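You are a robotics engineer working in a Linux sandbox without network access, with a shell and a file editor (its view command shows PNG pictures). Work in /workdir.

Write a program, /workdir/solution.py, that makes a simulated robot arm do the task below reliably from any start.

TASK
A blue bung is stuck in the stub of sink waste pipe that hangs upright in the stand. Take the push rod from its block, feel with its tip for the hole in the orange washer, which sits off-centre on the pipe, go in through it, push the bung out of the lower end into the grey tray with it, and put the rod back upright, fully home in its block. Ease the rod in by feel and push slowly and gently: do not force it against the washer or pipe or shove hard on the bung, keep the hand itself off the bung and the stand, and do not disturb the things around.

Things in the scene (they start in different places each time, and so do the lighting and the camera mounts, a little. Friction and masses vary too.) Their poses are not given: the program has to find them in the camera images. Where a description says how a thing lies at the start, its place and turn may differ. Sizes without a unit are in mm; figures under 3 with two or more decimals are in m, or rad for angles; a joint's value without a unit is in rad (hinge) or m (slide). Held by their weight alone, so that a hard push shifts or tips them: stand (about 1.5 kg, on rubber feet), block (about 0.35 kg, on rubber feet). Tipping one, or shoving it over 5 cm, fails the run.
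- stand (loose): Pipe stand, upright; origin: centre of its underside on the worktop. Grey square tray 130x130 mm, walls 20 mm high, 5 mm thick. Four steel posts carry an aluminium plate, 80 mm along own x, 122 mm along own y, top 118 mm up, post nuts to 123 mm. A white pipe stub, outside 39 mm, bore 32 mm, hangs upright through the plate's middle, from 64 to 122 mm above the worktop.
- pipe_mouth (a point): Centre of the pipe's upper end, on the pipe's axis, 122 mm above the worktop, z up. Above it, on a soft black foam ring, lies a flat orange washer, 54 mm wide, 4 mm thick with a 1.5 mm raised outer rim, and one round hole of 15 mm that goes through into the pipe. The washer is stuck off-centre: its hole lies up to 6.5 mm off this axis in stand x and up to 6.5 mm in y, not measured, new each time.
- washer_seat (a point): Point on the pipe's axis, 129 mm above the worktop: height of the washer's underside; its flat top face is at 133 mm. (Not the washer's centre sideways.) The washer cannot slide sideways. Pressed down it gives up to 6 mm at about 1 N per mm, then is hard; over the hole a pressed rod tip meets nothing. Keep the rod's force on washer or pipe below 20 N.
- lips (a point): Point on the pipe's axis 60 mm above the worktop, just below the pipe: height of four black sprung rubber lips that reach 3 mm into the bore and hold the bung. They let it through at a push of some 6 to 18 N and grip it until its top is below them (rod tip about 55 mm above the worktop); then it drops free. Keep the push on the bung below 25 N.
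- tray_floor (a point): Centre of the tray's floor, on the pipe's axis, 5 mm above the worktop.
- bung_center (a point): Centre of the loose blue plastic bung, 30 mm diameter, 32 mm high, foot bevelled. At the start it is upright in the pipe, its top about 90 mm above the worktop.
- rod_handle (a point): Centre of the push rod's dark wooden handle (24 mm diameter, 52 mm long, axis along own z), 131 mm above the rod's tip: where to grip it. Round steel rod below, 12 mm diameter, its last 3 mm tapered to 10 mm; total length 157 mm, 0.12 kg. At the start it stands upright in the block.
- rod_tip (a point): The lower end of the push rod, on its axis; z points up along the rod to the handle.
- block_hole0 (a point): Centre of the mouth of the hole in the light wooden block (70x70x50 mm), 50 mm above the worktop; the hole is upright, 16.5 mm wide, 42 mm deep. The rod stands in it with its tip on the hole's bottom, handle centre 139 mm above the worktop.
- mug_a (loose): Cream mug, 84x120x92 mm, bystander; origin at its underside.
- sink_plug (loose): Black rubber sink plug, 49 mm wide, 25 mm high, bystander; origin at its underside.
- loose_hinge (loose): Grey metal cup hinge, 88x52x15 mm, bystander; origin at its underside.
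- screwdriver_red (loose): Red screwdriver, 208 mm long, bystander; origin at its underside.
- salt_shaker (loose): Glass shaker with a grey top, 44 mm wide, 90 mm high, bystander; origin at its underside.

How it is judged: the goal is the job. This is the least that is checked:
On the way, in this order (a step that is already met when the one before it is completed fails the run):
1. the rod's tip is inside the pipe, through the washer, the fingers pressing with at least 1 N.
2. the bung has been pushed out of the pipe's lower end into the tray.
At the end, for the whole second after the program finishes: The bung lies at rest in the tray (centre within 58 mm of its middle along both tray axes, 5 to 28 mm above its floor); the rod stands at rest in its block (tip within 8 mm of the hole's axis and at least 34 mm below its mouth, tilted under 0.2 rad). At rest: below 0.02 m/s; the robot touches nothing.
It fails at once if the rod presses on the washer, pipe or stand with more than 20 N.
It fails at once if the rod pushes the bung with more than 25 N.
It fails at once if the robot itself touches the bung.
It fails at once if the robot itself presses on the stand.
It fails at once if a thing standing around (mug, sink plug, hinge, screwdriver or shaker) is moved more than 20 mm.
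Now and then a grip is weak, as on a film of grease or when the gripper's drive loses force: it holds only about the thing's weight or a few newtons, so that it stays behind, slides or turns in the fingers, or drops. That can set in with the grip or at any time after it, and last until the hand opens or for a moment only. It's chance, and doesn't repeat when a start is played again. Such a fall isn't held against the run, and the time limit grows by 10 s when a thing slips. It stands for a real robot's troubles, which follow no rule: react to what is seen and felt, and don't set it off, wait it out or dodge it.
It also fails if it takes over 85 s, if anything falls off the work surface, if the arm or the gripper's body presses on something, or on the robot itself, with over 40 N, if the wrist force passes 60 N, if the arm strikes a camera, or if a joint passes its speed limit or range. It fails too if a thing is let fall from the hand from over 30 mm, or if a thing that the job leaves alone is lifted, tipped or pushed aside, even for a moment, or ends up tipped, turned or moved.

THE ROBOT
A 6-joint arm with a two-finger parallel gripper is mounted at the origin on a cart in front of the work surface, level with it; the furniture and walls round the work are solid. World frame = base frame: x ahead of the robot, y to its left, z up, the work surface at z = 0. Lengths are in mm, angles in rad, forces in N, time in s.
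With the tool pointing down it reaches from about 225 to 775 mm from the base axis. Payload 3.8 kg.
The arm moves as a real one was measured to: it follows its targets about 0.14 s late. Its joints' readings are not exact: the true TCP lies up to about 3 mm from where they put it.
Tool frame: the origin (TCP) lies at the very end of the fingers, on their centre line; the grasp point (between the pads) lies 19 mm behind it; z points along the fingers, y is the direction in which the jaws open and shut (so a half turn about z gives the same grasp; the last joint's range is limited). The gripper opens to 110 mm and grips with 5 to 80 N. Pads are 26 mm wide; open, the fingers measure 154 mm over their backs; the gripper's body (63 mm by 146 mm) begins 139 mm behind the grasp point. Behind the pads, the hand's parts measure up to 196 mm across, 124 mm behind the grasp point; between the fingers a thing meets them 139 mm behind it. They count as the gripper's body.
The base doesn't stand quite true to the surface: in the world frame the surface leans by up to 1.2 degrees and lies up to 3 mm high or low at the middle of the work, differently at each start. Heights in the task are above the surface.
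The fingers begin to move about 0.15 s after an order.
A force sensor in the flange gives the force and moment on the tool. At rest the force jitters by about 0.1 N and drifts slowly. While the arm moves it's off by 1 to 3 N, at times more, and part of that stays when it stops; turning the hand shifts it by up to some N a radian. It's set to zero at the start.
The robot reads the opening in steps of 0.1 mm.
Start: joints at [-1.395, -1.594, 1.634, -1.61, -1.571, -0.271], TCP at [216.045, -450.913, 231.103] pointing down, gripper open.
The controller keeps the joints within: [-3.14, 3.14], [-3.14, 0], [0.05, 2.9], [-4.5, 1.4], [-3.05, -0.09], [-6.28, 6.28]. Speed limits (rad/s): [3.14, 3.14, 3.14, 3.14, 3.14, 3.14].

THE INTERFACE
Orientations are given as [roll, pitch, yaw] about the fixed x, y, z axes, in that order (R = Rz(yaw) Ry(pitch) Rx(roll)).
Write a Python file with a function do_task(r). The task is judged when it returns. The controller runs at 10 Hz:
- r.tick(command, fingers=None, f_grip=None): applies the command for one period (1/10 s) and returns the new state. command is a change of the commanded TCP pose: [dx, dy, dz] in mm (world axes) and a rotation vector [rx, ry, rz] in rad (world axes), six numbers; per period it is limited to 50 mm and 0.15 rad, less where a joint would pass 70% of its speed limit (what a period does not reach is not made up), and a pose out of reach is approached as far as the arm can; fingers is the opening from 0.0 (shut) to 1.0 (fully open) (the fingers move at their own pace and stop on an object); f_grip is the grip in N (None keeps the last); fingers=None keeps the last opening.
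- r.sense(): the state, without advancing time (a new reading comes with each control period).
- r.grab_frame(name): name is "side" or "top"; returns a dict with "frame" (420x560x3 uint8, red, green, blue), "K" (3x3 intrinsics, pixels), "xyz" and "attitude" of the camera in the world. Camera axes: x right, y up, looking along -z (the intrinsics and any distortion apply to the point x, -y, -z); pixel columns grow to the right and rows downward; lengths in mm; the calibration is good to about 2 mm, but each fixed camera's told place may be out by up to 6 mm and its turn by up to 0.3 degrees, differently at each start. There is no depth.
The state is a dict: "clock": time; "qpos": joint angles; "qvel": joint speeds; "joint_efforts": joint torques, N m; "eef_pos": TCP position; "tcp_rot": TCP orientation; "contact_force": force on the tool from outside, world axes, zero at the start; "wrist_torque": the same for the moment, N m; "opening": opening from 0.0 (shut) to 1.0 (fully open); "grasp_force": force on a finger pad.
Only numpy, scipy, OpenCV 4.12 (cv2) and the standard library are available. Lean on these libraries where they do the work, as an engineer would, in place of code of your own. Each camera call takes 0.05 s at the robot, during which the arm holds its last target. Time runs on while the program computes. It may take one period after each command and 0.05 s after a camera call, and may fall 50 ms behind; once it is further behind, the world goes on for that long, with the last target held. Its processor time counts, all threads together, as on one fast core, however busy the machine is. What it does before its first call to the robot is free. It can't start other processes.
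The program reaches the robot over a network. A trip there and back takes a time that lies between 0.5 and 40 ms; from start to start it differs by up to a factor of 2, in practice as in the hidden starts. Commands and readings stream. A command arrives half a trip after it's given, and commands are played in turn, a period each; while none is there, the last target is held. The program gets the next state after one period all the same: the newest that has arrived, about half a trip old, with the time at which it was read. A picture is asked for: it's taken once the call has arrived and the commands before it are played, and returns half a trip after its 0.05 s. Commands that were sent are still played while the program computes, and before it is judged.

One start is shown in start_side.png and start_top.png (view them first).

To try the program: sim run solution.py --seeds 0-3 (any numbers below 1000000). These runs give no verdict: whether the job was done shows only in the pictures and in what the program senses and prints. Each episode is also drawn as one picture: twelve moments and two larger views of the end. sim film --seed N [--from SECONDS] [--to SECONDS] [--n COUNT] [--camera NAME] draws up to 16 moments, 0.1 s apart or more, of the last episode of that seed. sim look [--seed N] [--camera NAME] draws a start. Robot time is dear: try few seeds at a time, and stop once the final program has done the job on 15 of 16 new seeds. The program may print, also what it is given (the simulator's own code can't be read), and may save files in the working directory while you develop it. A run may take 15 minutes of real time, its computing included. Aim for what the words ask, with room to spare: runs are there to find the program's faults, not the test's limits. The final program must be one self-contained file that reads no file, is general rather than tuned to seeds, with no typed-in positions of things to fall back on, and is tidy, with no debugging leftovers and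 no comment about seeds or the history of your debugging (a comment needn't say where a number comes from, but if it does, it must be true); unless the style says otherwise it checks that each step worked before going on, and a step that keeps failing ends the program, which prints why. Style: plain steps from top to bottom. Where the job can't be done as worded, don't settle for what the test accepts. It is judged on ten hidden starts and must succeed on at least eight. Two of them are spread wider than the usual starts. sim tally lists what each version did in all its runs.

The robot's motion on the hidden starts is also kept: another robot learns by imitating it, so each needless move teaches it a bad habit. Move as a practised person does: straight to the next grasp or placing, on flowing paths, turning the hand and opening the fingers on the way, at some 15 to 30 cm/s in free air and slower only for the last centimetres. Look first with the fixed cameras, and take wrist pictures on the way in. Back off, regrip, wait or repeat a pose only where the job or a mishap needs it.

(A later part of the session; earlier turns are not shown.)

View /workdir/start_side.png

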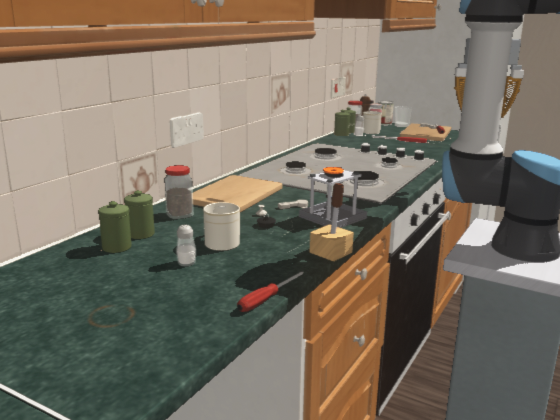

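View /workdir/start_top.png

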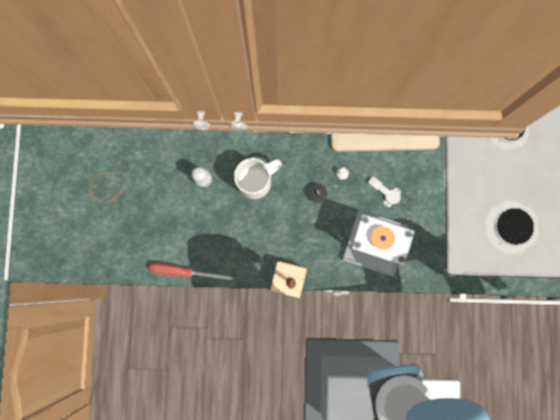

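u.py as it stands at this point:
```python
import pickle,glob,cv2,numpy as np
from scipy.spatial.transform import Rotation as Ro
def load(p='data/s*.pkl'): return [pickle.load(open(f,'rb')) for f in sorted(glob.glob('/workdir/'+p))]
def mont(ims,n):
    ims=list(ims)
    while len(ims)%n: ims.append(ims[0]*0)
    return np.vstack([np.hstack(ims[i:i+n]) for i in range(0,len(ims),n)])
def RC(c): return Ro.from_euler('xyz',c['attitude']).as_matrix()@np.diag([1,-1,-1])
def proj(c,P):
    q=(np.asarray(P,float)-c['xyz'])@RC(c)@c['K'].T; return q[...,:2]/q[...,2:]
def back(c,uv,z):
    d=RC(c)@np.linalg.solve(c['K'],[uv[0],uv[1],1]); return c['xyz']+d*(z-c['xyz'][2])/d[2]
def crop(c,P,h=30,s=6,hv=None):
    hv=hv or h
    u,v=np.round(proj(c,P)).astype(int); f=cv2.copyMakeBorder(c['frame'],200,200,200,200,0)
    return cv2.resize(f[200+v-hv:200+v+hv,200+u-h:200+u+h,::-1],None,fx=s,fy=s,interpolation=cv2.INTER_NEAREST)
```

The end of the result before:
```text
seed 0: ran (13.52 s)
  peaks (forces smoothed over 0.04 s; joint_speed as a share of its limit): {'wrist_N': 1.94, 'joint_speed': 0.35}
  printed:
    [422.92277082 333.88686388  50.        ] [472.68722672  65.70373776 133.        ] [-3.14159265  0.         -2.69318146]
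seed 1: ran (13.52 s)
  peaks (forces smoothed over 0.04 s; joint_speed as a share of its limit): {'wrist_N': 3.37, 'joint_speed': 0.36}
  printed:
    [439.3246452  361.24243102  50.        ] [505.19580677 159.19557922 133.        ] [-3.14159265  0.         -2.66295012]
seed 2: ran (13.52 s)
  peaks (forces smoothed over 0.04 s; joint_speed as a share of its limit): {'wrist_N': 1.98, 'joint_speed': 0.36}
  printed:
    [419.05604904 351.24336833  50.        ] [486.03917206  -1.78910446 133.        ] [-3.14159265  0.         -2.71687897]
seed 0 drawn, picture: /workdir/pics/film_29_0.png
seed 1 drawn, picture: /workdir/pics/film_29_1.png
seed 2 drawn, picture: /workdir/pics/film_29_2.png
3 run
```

```bash
cd /workdir; cat > t3.py <<'E'
from u import *
np.set_printoptions(precision=2,suppress=True,linewidth=200)
D=load('rec/e1*'); ims=[]
for d in D:
    F=d['frames']
    for f in F[2::2]: ims.append(cv2.resize(f['frame'][100:400,180:480,::-1],None,fx=1.2,fy=1.2))
cv2.imwrite('pics/a.png',mont(ims,5)); ims=[]
for d in D:
    for f in d['frames'][3::2]: ims.append(crop(f,f['state']['eef_pos']-[0,0,30],42,4,70))
cv2.imwrite('pics/b.png',mont(ims,5))
p=D[1]['log'][0]['eef_pos']*1
for s in D[1]['log']:
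    p=p+s['cmd'][:3]
    print('%.3f'%s['clock'],s['eef_pos'],p-s['eef_pos'],s['contact_force'],s['wrist_torque'],s['fingers'],'%.1f %.1f'%(s['opening']*110,s['grasp_force']))
print([(f['i'],f['state']['clock']) for f in D[1]['frames']], D[1]['log'][-1]['qpos'])
E
python3 t3.py
```

View /workdir/pics/a.png

View /workdir/pics/b.png

View /workdir/pics/film_29_1.png

```text
0.200 [ 216.12 -450.67  231.08] [ 0.54  1.95 -0.04] [ 0.03 -0.27 -0.31] [-0.05  0.01  0.  ] 0.6 110.0 0.0
0.300 [ 216.58 -448.92  231.03] [ 1.65  5.91 -0.1 ] [-0.04  0.3   0.07] [-0.08  0.01 -0.02] 0.6 100.9 0.0
0.400 [ 217.87 -444.21  230.89] [ 2.9  10.42 -0.15] [ 0.27 -0.23  0.42] [-0.09  0.03 -0.01] 0.6 72.3 0.0
0.500 [ 220.12 -436.14  230.77] [ 4.08 14.87 -0.27] [-0.01  0.11  0.46] [-0.08  0.02  0.01] 0.6 66.8 0.0
0.600 [ 223.29 -424.71  230.56] [ 5.19 19.04 -0.38] [ 0.59 -0.06 -0.58] [-0.1   0.03 -0.02] 0.6 66.1 0.0
0.700 [ 227.36 -410.21  230.33] [ 6.2  22.96 -0.51] [ 0.13 -0.56 -1.29] [-0.1   0.01  0.01] 0.6 66.0 0.0
0.800 [ 232.24 -392.77  230.05] [ 7.1  26.56 -0.65] [ 0.21 -0.39 -0.13] [-0.07  0.   -0.02] 0.6 66.0 0.0
0.900 [ 237.88 -372.63  229.7 ] [ 7.91 29.86 -0.76] [0.81 0.93 0.39] [-0.06  0.02 -0.03] 0.6 66.0 0.0
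1.000 [ 244.19 -350.04  229.3 ] [ 8.63 32.86 -0.87] [0.55 0.   0.99] [-0.04  0.01 -0.01] 0.6 66.0 0.0
1.100 [ 251.15 -325.2   228.85] [ 9.24 35.55 -0.96] [ 0.53  0.6  -0.51] [-0.07  0.01 -0.04] 0.6 66.0 0.0
1.200 [ 258.66 -298.37  228.33] [ 9.76 37.94 -1.02] [ 1.18  1.09 -0.13] [-0.05 -0.   -0.03] 0.6 66.0 0.0
1.300 [ 266.69 -269.77  227.77] [10.18 40.04 -1.08] [0.93 1.54 1.61] [-0.01  0.   -0.03] 0.6 66.0 0.0
1.400 [ 275.14 -239.62  227.16] [10.5  41.86 -1.09] [ 2.28  1.41 -0.39] [-0.05 -0.01 -0.03] 0.6 66.0 0.0
1.500 [ 283.96 -208.17  226.5 ] [10.76 43.38 -1.09] [ 1.75  1.97 -0.5 ] [-0.03 -0.   -0.05] 0.6 66.0 0.0
1.600 [ 293.06 -175.64  225.81] [10.94 44.62 -1.07] [ 1.48  3.31 -0.88] [-0.02 -0.01 -0.06] 0.6 66.0 0.0
1.700 [ 302.36 -142.27  225.1 ] [11.08 45.6  -1.04] [ 1.34  2.08 -0.4 ] [-0.02 -0.01 -0.05] 0.6 66.0 0.0
1.800 [ 311.84 -108.32  224.45] [11.14 46.33 -1.08] [1.31 3.93 0.54] [-0.01 -0.01 -0.08] 0.6 66.0 0.0
1.900 [321.32 -73.93 223.67] [11.22 46.74 -0.99] [3.08 3.37 0.51] [ 0.01 -0.01 -0.06] 0.6 66.0 0.0
2.000 [330.83 -39.39 223.04] [11.25 46.88 -1.05] [ 2.48  4.09 -0.13] [ 0.02 -0.01 -0.09] 0.6 66.0 0.0
2.100 [340.3   -4.89 222.41] [11.22 46.72 -1.1 ] [ 2.37  4.58 -0.31] [ 0.02 -0.02 -0.08] 0.6 66.0 0.0
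2.200 [349.67  29.38 221.8 ] [11.13 46.23 -1.16] [ 3.35  5.08 -1.08] [ 0.03 -0.03 -0.09] 0.6 66.0 0.0
2.300 [358.9   63.2  221.18] [10.97 45.39 -1.19] [2.99 5.51 0.21] [ 0.02 -0.01 -0.08] 0.6 66.0 0.0
2.400 [367.93  96.34 220.6 ] [10.73 44.2  -1.24] [2.66 5.06 0.73] [ 0.04 -0.03 -0.09] 0.6 66.0 0.0
2.500 [376.67 128.6  219.99] [10.43 42.65 -1.25] [ 2.37  6.42 -0.37] [ 0.05 -0.04 -0.11] 0.6 66.0 0.0
2.600 [385.1  159.71 219.41] [10.04 40.76 -1.24] [ 1.72  6.89 -0.12] [ 0.05 -0.03 -0.12] 0.6 66.0 0.0
2.700 [393.13 189.45 218.82] [ 9.57 38.55 -1.2 ] [1.83 6.34 0.48] [ 0.07 -0.03 -0.11] 0.6 66.0 0.0
2.800 [400.73 217.57 218.25] [ 9.01 36.02 -1.13] [1.93 6.95 0.58] [ 0.06 -0.05 -0.12] 0.6 66.0 0.0
2.900 [407.81 243.85 217.7 ] [ 8.37 33.17 -1.05] [ 0.99  7.84 -0.36] [ 0.1  -0.04 -0.13] 0.6 66.0 0.0
3.000 [414.33 268.04 217.17] [ 7.64 30.03 -0.93] [ 1.02  7.06 -0.39] [ 0.08 -0.03 -0.11] 0.6 66.0 0.0
3.100 [420.21 289.9  216.68] [ 6.82 26.59 -0.81] [ 1.27  7.67 -0.37] [ 0.09 -0.03 -0.14] 0.6 66.0 0.0
3.200 [425.4  309.22 216.22] [ 5.92 22.87 -0.66] [ 2.47  7.9  -0.34] [ 0.09 -0.03 -0.13] 0.6 66.0 0.0
3.300 [429.81 325.75 215.82] [ 4.95 18.86 -0.51] [ 0.88  7.91 -0.32] [ 0.11 -0.04 -0.12] 0.6 66.0 0.0
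3.400 [433.46 339.3  215.5 ] [ 3.84 14.54 -0.37] [1.32 7.63 0.46] [ 0.11 -0.04 -0.11] 0.6 66.0 0.0
3.500 [436.21 349.59 215.22] [ 2.66  9.95 -0.21] [ 1.78  8.85 -1.33] [ 0.12 -0.06 -0.13] 0.6 66.0 0.0
3.600 [438.02 356.42 215.06] [ 1.38  5.07 -0.08] [ 1.79  8.42 -0.8 ] [ 0.13 -0.05 -0.12] 0.6 66.0 0.0
3.700 [438.93 359.81 214.99] [ 0.47  1.68 -0.01] [ 1.11  8.26 -1.09] [ 0.11 -0.05 -0.13] None 66.0 0.0
3.800 [439.21 360.89 214.96] [0.19 0.6  0.02] [ 1.19  8.87 -1.06] [ 0.08 -0.05 -0.14] None 66.0 0.0
3.900 [439.29 361.17 214.98] [ 0.11  0.32 -0.01] [ 0.69  8.79 -0.76] [ 0.03 -0.04 -0.14] None 66.0 0.0
4.108 [439.35 361.25 214.79] [ 0.05  0.24 -1.69] [ 1.35  8.95 -0.76] [ 0.05 -0.04 -0.14] None 66.0 0.0
4.208 [439.4  361.28 213.2 ] [ 0.    0.21 -5.26] [ 1.2   8.02 -0.35] [ 0.04 -0.03 -0.13] None 66.0 0.0
4.308 [439.43 361.29 208.98] [-0.03  0.2  -8.85] [1.52 8.38 0.17] [ 0.03 -0.03 -0.11] None 66.0 0.0
4.408 [439.45 361.3  202.15] [ -0.05   0.18 -11.8 ] [0.86 8.34 0.96] [ 0.03 -0.02 -0.13] None 66.0 0.0
4.508 [439.46 361.31 193.15] [ -0.06   0.18 -13.91] [1.35 7.92 0.12] [ 0.03 -0.03 -0.12] None 66.0 0.0
4.608 [439.46 361.32 182.63] [ -0.06   0.17 -15.15] [1.14 7.94 1.31] [ 0.04  0.01 -0.13] None 66.0 0.0
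4.708 [439.45 361.3  171.23] [ -0.05   0.19 -15.52] [ 1.93  7.75 -0.67] [ 0.03 -0.04 -0.13] None 66.0 0.0
4.808 [439.43 361.29 159.62] [ -0.03   0.2  -15.02] [1.58 8.42 0.6 ] [ 0.04 -0.01 -0.13] None 66.0 0.0
4.908 [439.4  361.28 148.45] [  0.     0.21 -13.63] [ 0.69  7.77 -0.37] [ 0.03 -0.02 -0.13] None 66.0 0.0
5.008 [439.36 361.26 138.41] [  0.04   0.23 -11.4 ] [1.04 8.07 0.08] [ 0.04 -0.03 -0.14] None 66.0 0.0
5.108 [439.31 361.23 130.11] [ 0.09  0.26 -8.27] [1.34 8.52 0.48] [ 0.03 -0.01 -0.13] None 66.0 0.0
5.208 [439.25 361.2  124.23] [ 0.15  0.29 -4.25] [1.65 8.58 0.01] [ 0.03 -0.02 -0.15] None 66.0 0.0
5.308 [439.26 361.2  121.23] [ 0.14  0.28 -1.25] [1.05 8.7  0.02] [ 0.03 -0.01 -0.16] None 66.0 0.0
5.408 [439.28 361.22 120.27] [ 0.12  0.27 -0.29] [1.1  8.12 0.51] [ 0.03 -0.02 -0.13] None 66.0 0.0
5.508 [439.31 361.23 120.07] [ 0.09  0.26 -0.09] [1.12 8.14 0.66] [ 0.04  0.   -0.13] None 66.0 0.0
5.708 [439.33 361.24 120.  ] [ 0.07  0.24 -0.03] [1.01 8.2  0.67] [ 0.04 -0.01 -0.12] 0.3 66.0 0.0
5.808 [439.32 361.24 120.  ] [ 0.08  0.24 -0.02] [0.87 8.16 0.72] [ 0.03 -0.01 -0.13] 0.3 56.9 0.0
5.908 [439.33 361.24 120.  ] [ 0.07  0.25 -0.03] [0.85 8.28 0.58] [ 0.02 -0.   -0.12] 0.3 36.3 0.0
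6.008 [439.33 361.25 120.  ] [ 0.07  0.24 -0.02] [0.83 8.3  0.6 ] [ 0.03 -0.01 -0.12] 0.3 33.4 0.0
6.108 [439.33 361.24 120.  ] [ 0.07  0.25 -0.03] [0.71 8.27 0.78] [ 0.03 -0.01 -0.13] 0.3 33.0 0.0
6.208 [439.33 361.24 120.  ] [ 0.07  0.25 -0.03] [0.83 8.26 0.78] [ 0.02 -0.   -0.13] 0.3 33.0 0.0
6.308 [439.33 361.24 120.01] [ 0.08  0.25 -0.03] [0.86 8.22 0.88] [ 0.04 -0.   -0.13] 0.28909090909090907 33.0 0.0
6.408 [439.32 361.25 120.01] [ 0.08  0.24 -0.04] [0.6  8.17 0.72] [ 0.03 -0.   -0.13] 0.2781818181818182 32.2 0.0
6.508 [439.33 361.24 120.02] [ 0.07  0.24 -0.04] [0.94 8.23 0.75] [ 0.03 -0.01 -0.13] 0.2672727272727273 31.1 0.0
6.608 [439.32 361.25 120.  ] [ 0.08  0.24 -0.02] [0.83 8.34 0.67] [ 0.02 -0.   -0.14] 0.25636363636363635 29.8 0.0
6.708 [439.33 361.25 120.01] [ 0.07  0.24 -0.04] [0.69 8.36 0.79] [ 0.03 -0.01 -0.15] 0.24545454545454545 28.7 0.0
6.808 [439.32 361.25 120.  ] [ 0.08  0.24 -0.02] [0.93 8.46 0.64] [ 0.03 -0.   -0.13] 0.23454545454545456 27.4 0.0
6.908 [439.33 361.24 120.01] [ 0.07  0.25 -0.03] [0.81 8.21 0.86] [ 0.03 -0.01 -0.14] 0.22363636363636363 26.3 0.4
7.008 [439.36 361.21 120.02] [ 0.04  0.27 -0.04] [1.2  7.73 1.01] [-0.15 -0.1  -0.13] 0.2127272727272727 25.2 2.3
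7.108 [439.44 361.11 120.04] [-0.04  0.38 -0.07] [1.47 7.41 1.45] [-0.43 -0.25 -0.14] 0.2018181818181818 24.0 7.7
7.208 [439.58 360.9  120.07] [-0.18  0.58 -0.09] [2.13 5.22 1.18] [-1.12 -0.61 -0.13] 0.19090909090909092 23.0 18.9
7.308 [439.64 360.83 120.1 ] [-0.24  0.65 -0.13] [1.91 5.77 2.7 ] [-1.01 -0.55 -0.13] 0.18 22.0 29.3
7.408 [439.67 360.84 120.14] [-0.27  0.65 -0.17] [1.88 5.32 2.46] [-1.06 -0.53 -0.12] 0.0 21.6 39.8
7.508 [439.67 360.85 120.15] [-0.27  0.64 -0.17] [1.75 5.3  2.41] [-1.1  -0.55 -0.12] 0.0 21.6 39.8
7.608 [439.67 360.85 120.15] [-0.27  0.64 -0.18] [1.84 5.46 2.35] [-1.12 -0.55 -0.14] 0.0 21.6 39.8
7.708 [439.66 360.85 120.14] [-0.26  0.64 -0.17] [1.96 5.47 2.34] [-1.11 -0.55 -0.14] 0.0 21.6 39.8
7.917 [439.61 360.81 120.26] [-0.21  0.68  1.09] [1.68 5.16 1.09] [-1.05 -0.54 -0.14] None 21.5 39.8
8.017 [439.31 360.97 121.23] [0.09 0.52 3.93] [ 2.02  6.79 -1.27] [-0.42 -0.29 -0.12] None 21.2 39.8
8.117 [439.28 360.98 124.28] [0.12 0.5  6.64] [ 1.6   7.28 -1.43] [-0.35 -0.25 -0.12] None 21.2 39.8
8.217 [439.3  361.04 129.32] [0.1  0.44 8.8 ] [ 1.81  8.22 -3.  ] [-0.25 -0.23 -0.13] None 21.2 39.8
8.317 [439.32 361.07 135.96] [ 0.08  0.41 10.35] [ 1.55  6.89 -2.05] [-0.23 -0.23 -0.13] None 21.2 39.8
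8.417 [439.34 361.13 143.71] [ 0.06  0.36 11.26] [ 1.51  8.17 -1.62] [-0.14 -0.2  -0.14] None 21.2 39.8
8.517 [439.36 361.16 152.12] [ 0.04  0.32 11.52] [ 0.92  8.14 -1.37] [-0.09 -0.13 -0.13] None 21.2 39.8
8.617 [439.36 361.21 160.68] [ 0.04  0.28 11.15] [ 0.94  8.74 -1.74] [ 0.04 -0.   -0.14] None 21.2 39.9
8.717 [439.35 361.25 168.92] [ 0.05  0.23 10.12] [ 0.85  8.33 -1.44] [ 0.05 -0.02 -0.13] None 21.2 39.9
8.817 [439.36 361.25 176.34] [0.04 0.23 8.45] [ 0.98  7.66 -0.69] [ 0.01 -0.02 -0.11] None 21.2 39.9
8.917 [439.36 361.25 182.45] [0.04 0.24 6.15] [ 0.19  8.27 -1.05] [ 0.04  0.01 -0.13] None 21.2 39.9
9.017 [439.36 361.25 186.78] [0.04 0.23 3.19] [ 1.3   7.66 -1.53] [ 0.03 -0.03 -0.11] None 21.2 39.9
9.117 [439.35 361.26 189.01] [0.05 0.23 0.96] [ 1.25  7.45 -0.85] [ 0.03 -0.01 -0.12] None 21.2 39.9
9.217 [439.3  361.24 189.69] [0.1  0.25 0.28] [ 1.47  7.67 -0.67] [ 0.04 -0.01 -0.11] None 21.2 39.9
9.317 [439.29 361.23 189.87] [0.11 0.26 0.11] [ 1.2   8.08 -1.  ] [ 0.03  0.   -0.13] None 21.2 39.9
9.517 [439.2  361.18 190.27] [0.2  0.31 3.14] [ 1.25  8.19 -1.14] [ 0.04 -0.   -0.13] None 21.2 39.9
9.617 [439.16 361.16 193.16] [0.24 0.33 9.31] [ 1.02  8.59 -1.38] [ 0.04 -0.01 -0.13] None 21.2 39.9
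9.717 [439.18 361.17 200.47] [ 0.22  0.31 14.82] [ 0.95  8.49 -1.51] [ 0.03 -0.02 -0.13] None 21.2 39.9
9.817 [439.3  361.22 211.75] [ 0.1   0.27 18.23] [ 1.54  8.19 -1.23] [ 0.03 -0.02 -0.12] None 21.2 39.9
9.917 [439.4  361.27 225.4 ] [ 0.    0.22 19.26] [ 0.9   8.26 -1.51] [ 0.05 -0.01 -0.13] None 21.2 39.9
10.017 [439.47 361.32 239.65] [-0.07  0.17 17.82] [ 1.2   8.74 -1.13] [ 0.03 -0.03 -0.14] None 21.2 39.9
10.117 [439.49 361.33 252.64] [-0.09  0.16 13.89] [ 1.23  8.22 -0.37] [ 0.03 -0.01 -0.13] None 21.2 39.9
10.217 [439.5  361.33 262.48] [-0.1   0.16  7.5 ] [ 1.76  7.36 -0.74] [ 0.03 -0.02 -0.13] None 21.2 39.9
10.317 [439.56 360.99 267.75] [ 0.58 -1.77  2.23] [ 1.32  8.29 -0.47] [ 0.08 -0.   -0.12] None 21.2 39.9
10.417 [440.09 358.99 269.4 ] [ 2.14 -6.18  0.57] [ 1.08  8.91 -0.98] [ 0.14  0.03 -0.13] None 21.2 39.9
10.517 [441.77 353.73 269.77] [  3.71 -10.89   0.2 ] [ 1.37  8.93 -1.04] [ 0.16  0.04 -0.14] None 21.2 39.9
10.617 [444.62 344.98 269.85] [  5.08 -15.07   0.13] [ 1.74  8.71 -1.41] [ 0.13  0.   -0.12] None 21.2 39.9
10.717 [448.53 333.18 269.9 ] [  6.15 -18.55   0.07] [ 0.88  8.22 -0.51] [ 0.12  0.02 -0.12] None 21.2 39.9
10.817 [453.27 318.82 269.92] [  6.97 -21.26   0.06] [ 0.78  9.79 -1.17] [ 0.1   0.   -0.14] None 21.2 39.9
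10.917 [458.66 302.49 269.94] [  7.54 -23.18   0.04] [ 1.19  9.22 -1.19] [ 0.07  0.01 -0.13] None 21.2 39.9
11.017 [464.46 284.79 269.93] [  7.88 -24.33   0.04] [ 1.16  8.77 -1.01] [ 0.06  0.   -0.14] None 21.2 39.9
11.117 [470.52 266.3  269.94] [  7.96 -24.68   0.04] [ 1.36  8.33 -1.13] [ 0.04 -0.03 -0.15] None 21.2 39.9
11.217 [476.61 247.62 269.93] [  7.82 -24.25   0.04] [ 0.88  8.32 -0.97] [ 0.02 -0.03 -0.13] None 21.2 39.9
11.317 [482.6  229.35 269.99] [  7.39 -23.05  -0.01] [ 1.47 10.04 -0.43] [ 0.   -0.   -0.15] None 21.2 39.9
11.417 [488.18 212.04 269.93] [  6.79 -21.03   0.04] [ 1.79  8.06 -1.81] [-0.01 -0.03 -0.13] None 21.2 39.9
11.517 [493.26 196.32 269.93] [  5.93 -18.23   0.05] [ 1.55  7.68 -1.18] [-0.02 -0.04 -0.13] None 21.2 39.9
11.617 [497.63 182.76 269.91] [  4.81 -14.64   0.07] [ 0.15  7.46 -1.52] [-0.05 -0.04 -0.13] None 21.2 39.9
11.717 [501.09 171.97 269.9 ] [  3.44 -10.26   0.07] [ 1.35  7.28 -1.04] [-0.07 -0.04 -0.14] None 21.2 39.9
11.817 [503.47 164.53 269.89] [ 1.8  -5.09  0.08] [ 1.13  7.37 -0.97] [-0.09 -0.04 -0.13] None 21.2 39.9
11.917 [504.68 160.76 269.9 ] [ 0.6  -1.32  0.08] [ 1.41  7.82 -1.19] [-0.05 -0.04 -0.13] None 21.2 39.9
12.017 [505.04 159.55 269.89] [ 0.23 -0.11  0.08] [ 1.73  7.65 -1.09] [ 0.01 -0.02 -0.13] None 21.2 39.9
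12.117 [505.12 159.27 269.91] [0.15 0.17 0.07] [ 1.44  7.79 -0.87] [ 0.03 -0.01 -0.11] None 21.2 39.9
[(0, 0.05), (0, 0.1), (38, 3.9583), (38, 4.0083), (53, 5.5583), (53, 5.6083), (74, 7.7667), (74, 7.8167), (89, 9.3667), (89, 9.4167), (116, 12.175), (116, 12.225)] [ 0.05 -1.52  1.46 -1.51 -1.57 -0.43]
```

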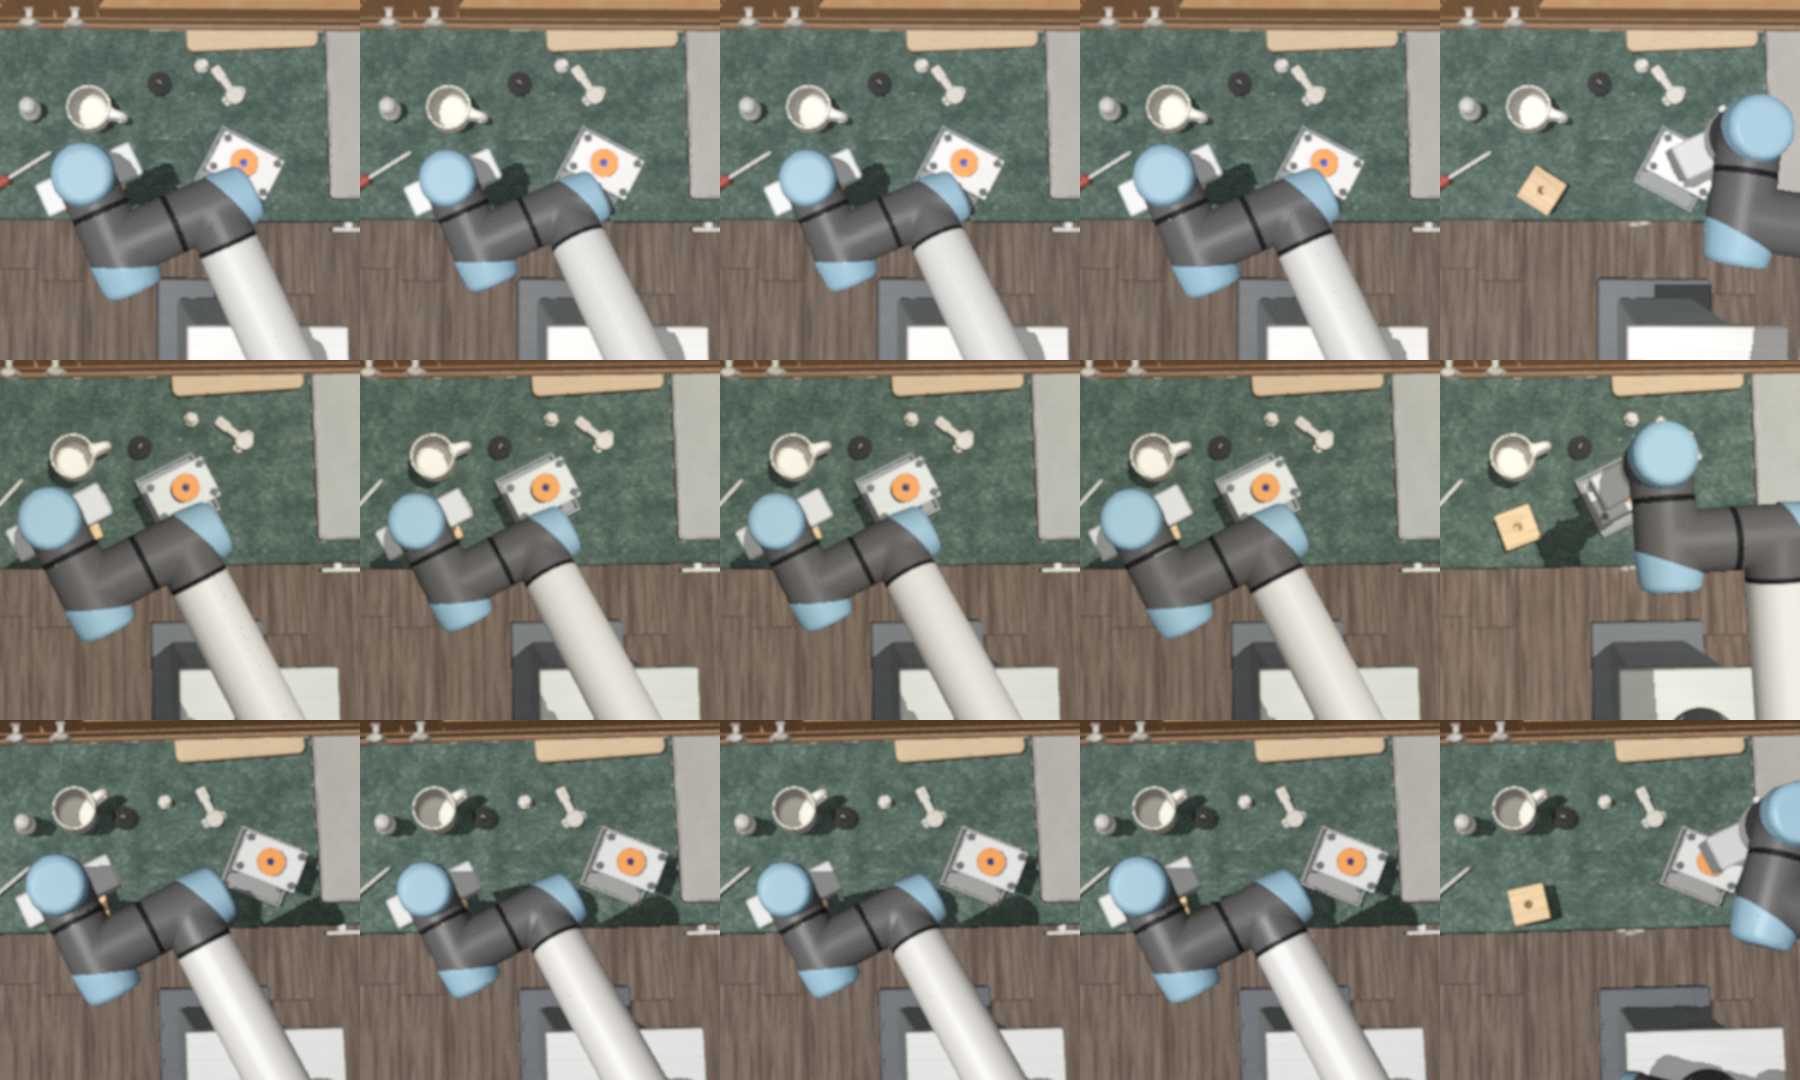

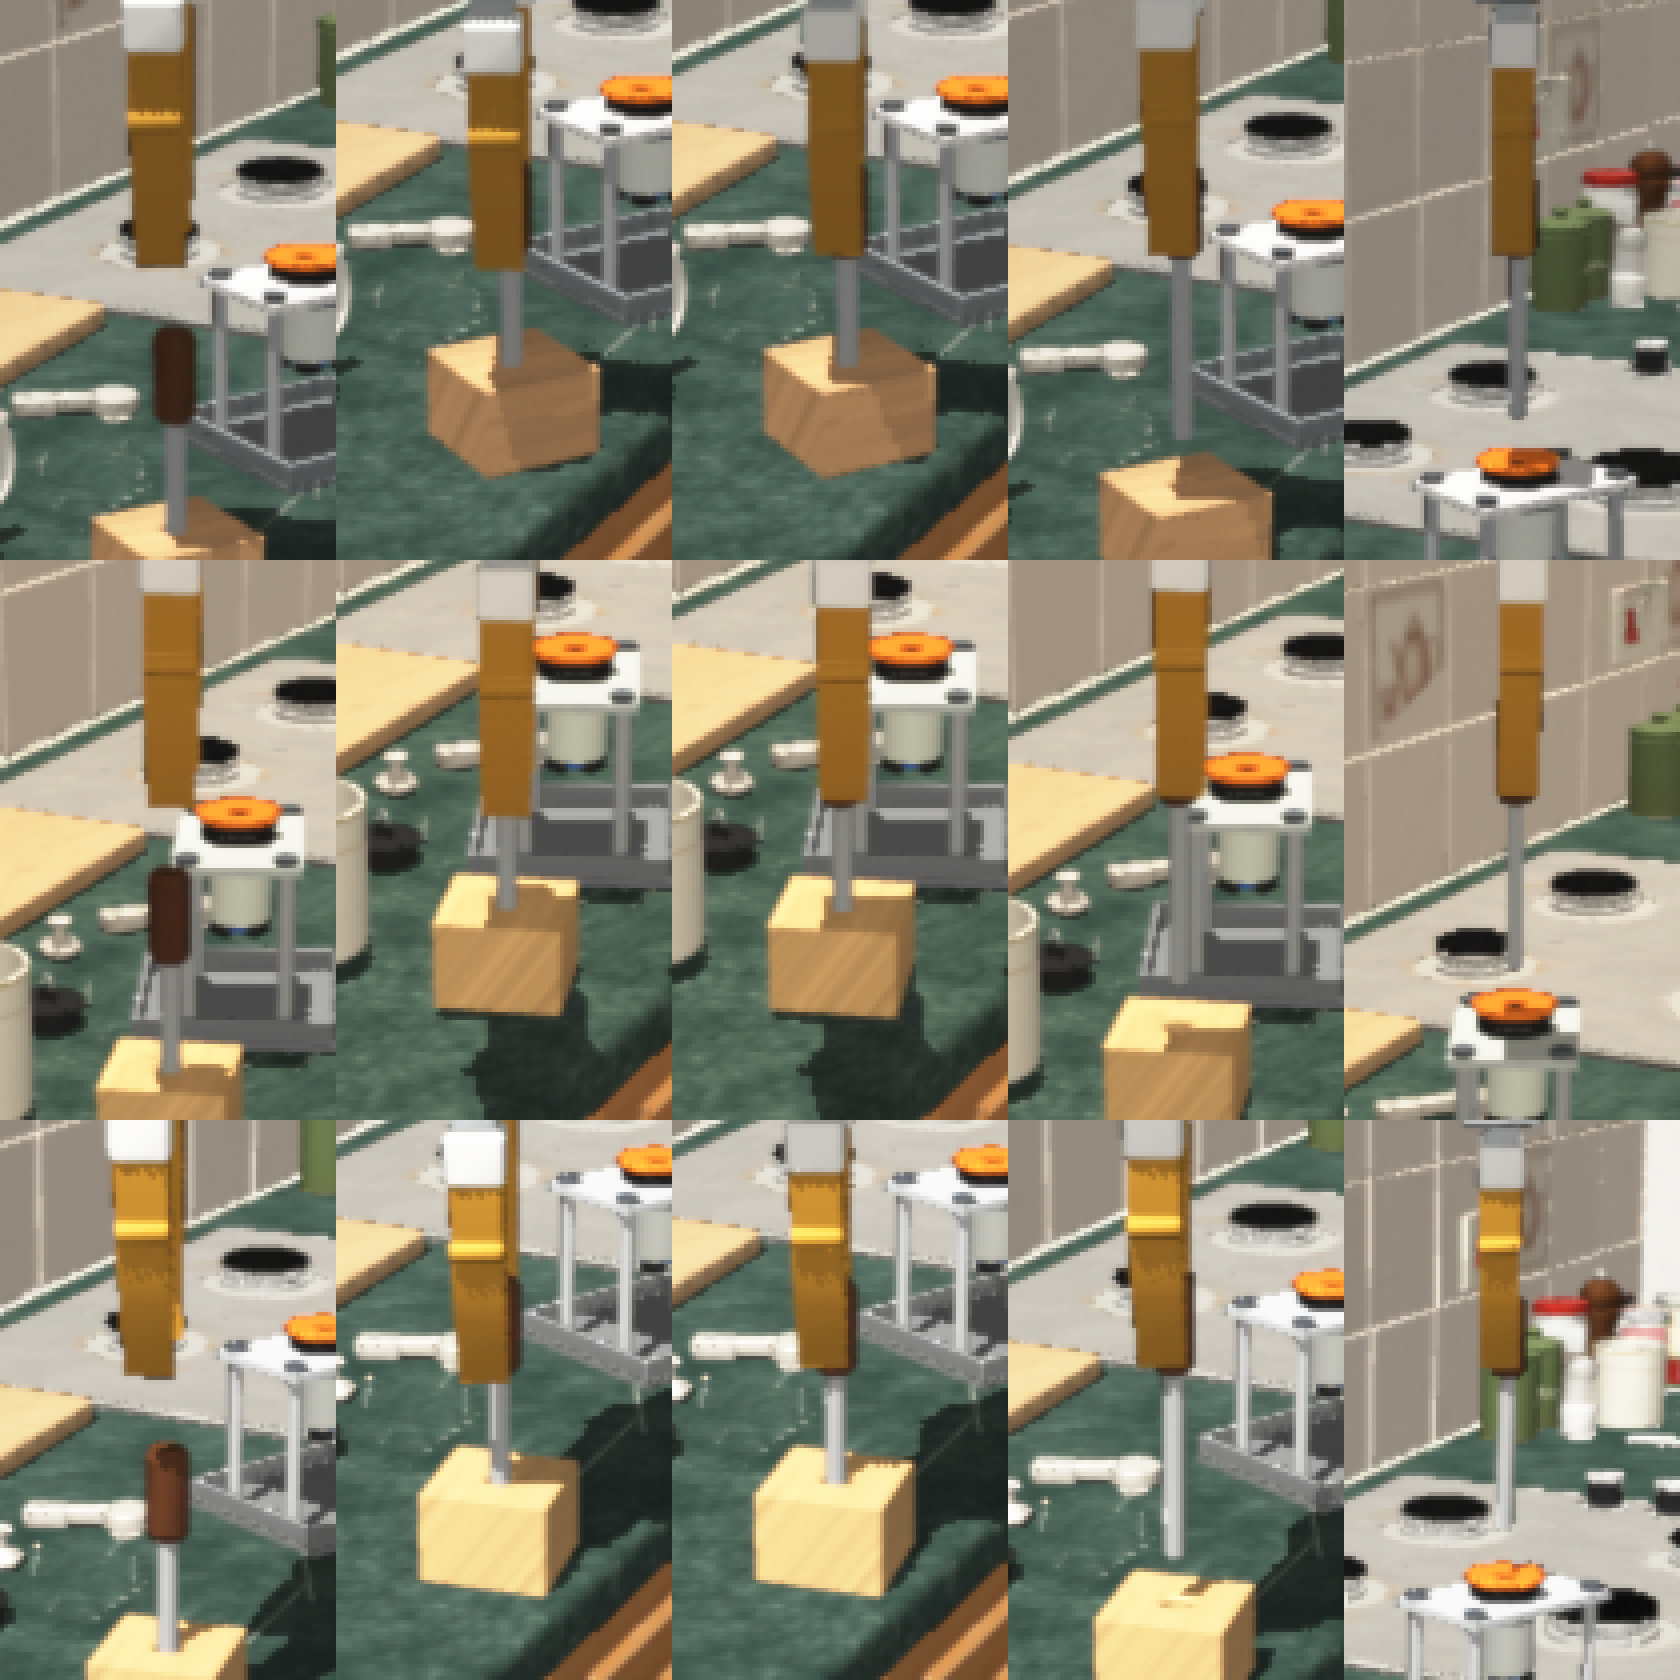

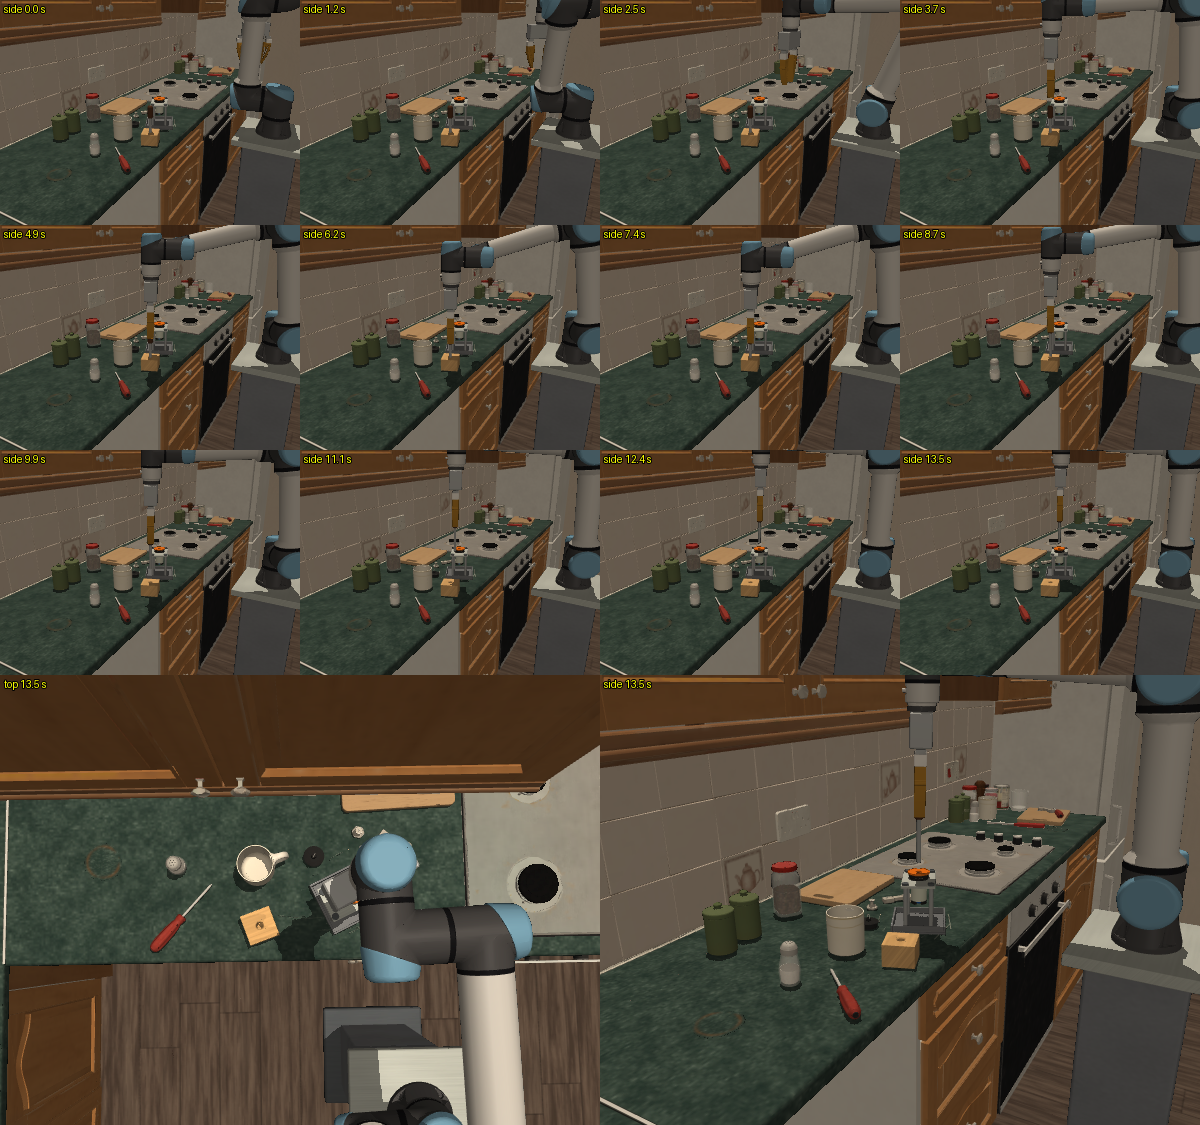

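```bash
cd /workdir; cat > t4.py <<'E'
from u import *
from scipy.optimize import least_squares
np.set_printoptions(precision=2,suppress=True,linewidth=200)
D=load('rec/e1*'); ims=[]
for d in D:
    obs=[]
    for f in d['frames'][2::2]:
        P=f['state']['eef_pos']+[0,0,396]; uv=proj(f,P)
        im=cv2.resize(f['frame'],None,fx=4,fy=4,interpolation=cv2.INTER_CUBIC).astype(float)
        b=im[...,2]-im[...,0]
        n,l,st,ce=cv2.connectedComponentsWithStats((b>25).astype(np.uint8))
        k=l[int(uv[1]*4),int(uv[0]*4)]; c=(ce[k]+.5)/4-.5
        rad=np.sqrt(st[k,4]/np.pi)/4
        print(P,back(f,c,P[2])-P,'r',rad*(f['xyz'][2]-P[2])/574.4, f['frame'][int(uv[1]),int(uv[0])])
        ims.append(crop(f,P,40,4))
cv2.imwrite('pics/a.png',mont(ims,5))
# cupboard lower front edge
for d in D:
    t,s=d['frames'][:2]
    col=t['frame'][:,150].astype(int); row=np.argmax((col[:,1]>col[:,0]+5)); 
    col=s['frame'][:,100].astype(int); r2=np.argmax((col[:,0]-col[:,2]<32)&(col[:,0]>90)&(np.arange(420)>30))
    print(row,r2,[ (z,back(t,(150,row),z)[0].round()) for z in (400,450,500,550)])
    print([ (z,back(s,(100,r2),z).round()) for z in (400,450,500)])
E
python3 t4.py
```

View /workdir/pics/a.png

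```text
[422.91 333.85 611.  ] [ 2.12 -0.64  0.  ] r 37.506055009130954 [183 215 230]
[422.92 333.88 516.04] [ 2.17 -0.42  0.  ] r 37.588213820626635 [185 216 233]
[422.99 333.77 516.01] [ 2.11 -0.33  0.  ] r 37.60642233708331 [185 216 232]
[422.87 333.86 585.88] [ 2.24 -0.5   0.  ] r 37.51805993047232 [184 216 232]
[472.64  65.76 665.91] [0.54 6.61 0.  ] r 38.24709797271463 [176 210 228]
[439.32 361.21 610.99] [-5.05  3.27  0.  ] r 37.027477280595775 [172 204 216]
[439.32 361.24 516.03] [-5.05  3.95  0.  ] r 37.09913255969654 [171 205 217]
[439.67 360.85 516.15] [-5.39  4.2   0.  ] r 37.10586517805865 [172 204 217]
[439.27 361.22 585.87] [-4.95  3.56  0.  ] r 37.02025386931204 [170 203 215]
[505.14 159.23 665.91] [-6.78  8.93  0.  ] r 37.00043934199983 [187 218 228]
[419.03 351.21 610.98] [ 1.92 -0.35  0.  ] r 36.94355806787888 [175 207 223]
[419.05 351.24 516.03] [2.27 0.03 0.  ] r 37.09232890498305 [175 209 223]
[419.11 351.14 516.  ] [2.23 0.12 0.  ] r 37.100509313845535 [175 208 224]
[418.99 351.22 585.86] [ 2.17 -0.14  0.  ] r 37.0155295108858 [175 208 223]
[485.97  -1.71 665.88] [0.09 6.71 0.  ] r 37.95898626120181 [164 199 216]
124 43 [(400, np.float64(655.0)), (450, np.float64(641.0)), (500, np.float64(628.0)), (550, np.float64(614.0))]
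[(400, array([2146., -762.,  400.])), (450, array([1367.,  -45.,  450.])), (500, array([589., 671., 500.]))]
117 222 [(400, np.float64(649.0)), (450, np.float64(637.0)), (500, np.float64(625.0)), (550, np.float64(612.0))]
[(400, array([ 202., 1070.,  400.])), (450, array([ 106., 1157.,  450.])), (500, array([   9., 1244.,  500.]))]
123 76 [(400, np.float64(652.0)), (450, np.float64(638.0)), (500, np.float64(624.0)), (550, np.float64(610.0))]
[(400, array([1028.,  317.,  400.])), (450, array([674., 632., 450.])), (500, array([320., 948., 500.]))]
```

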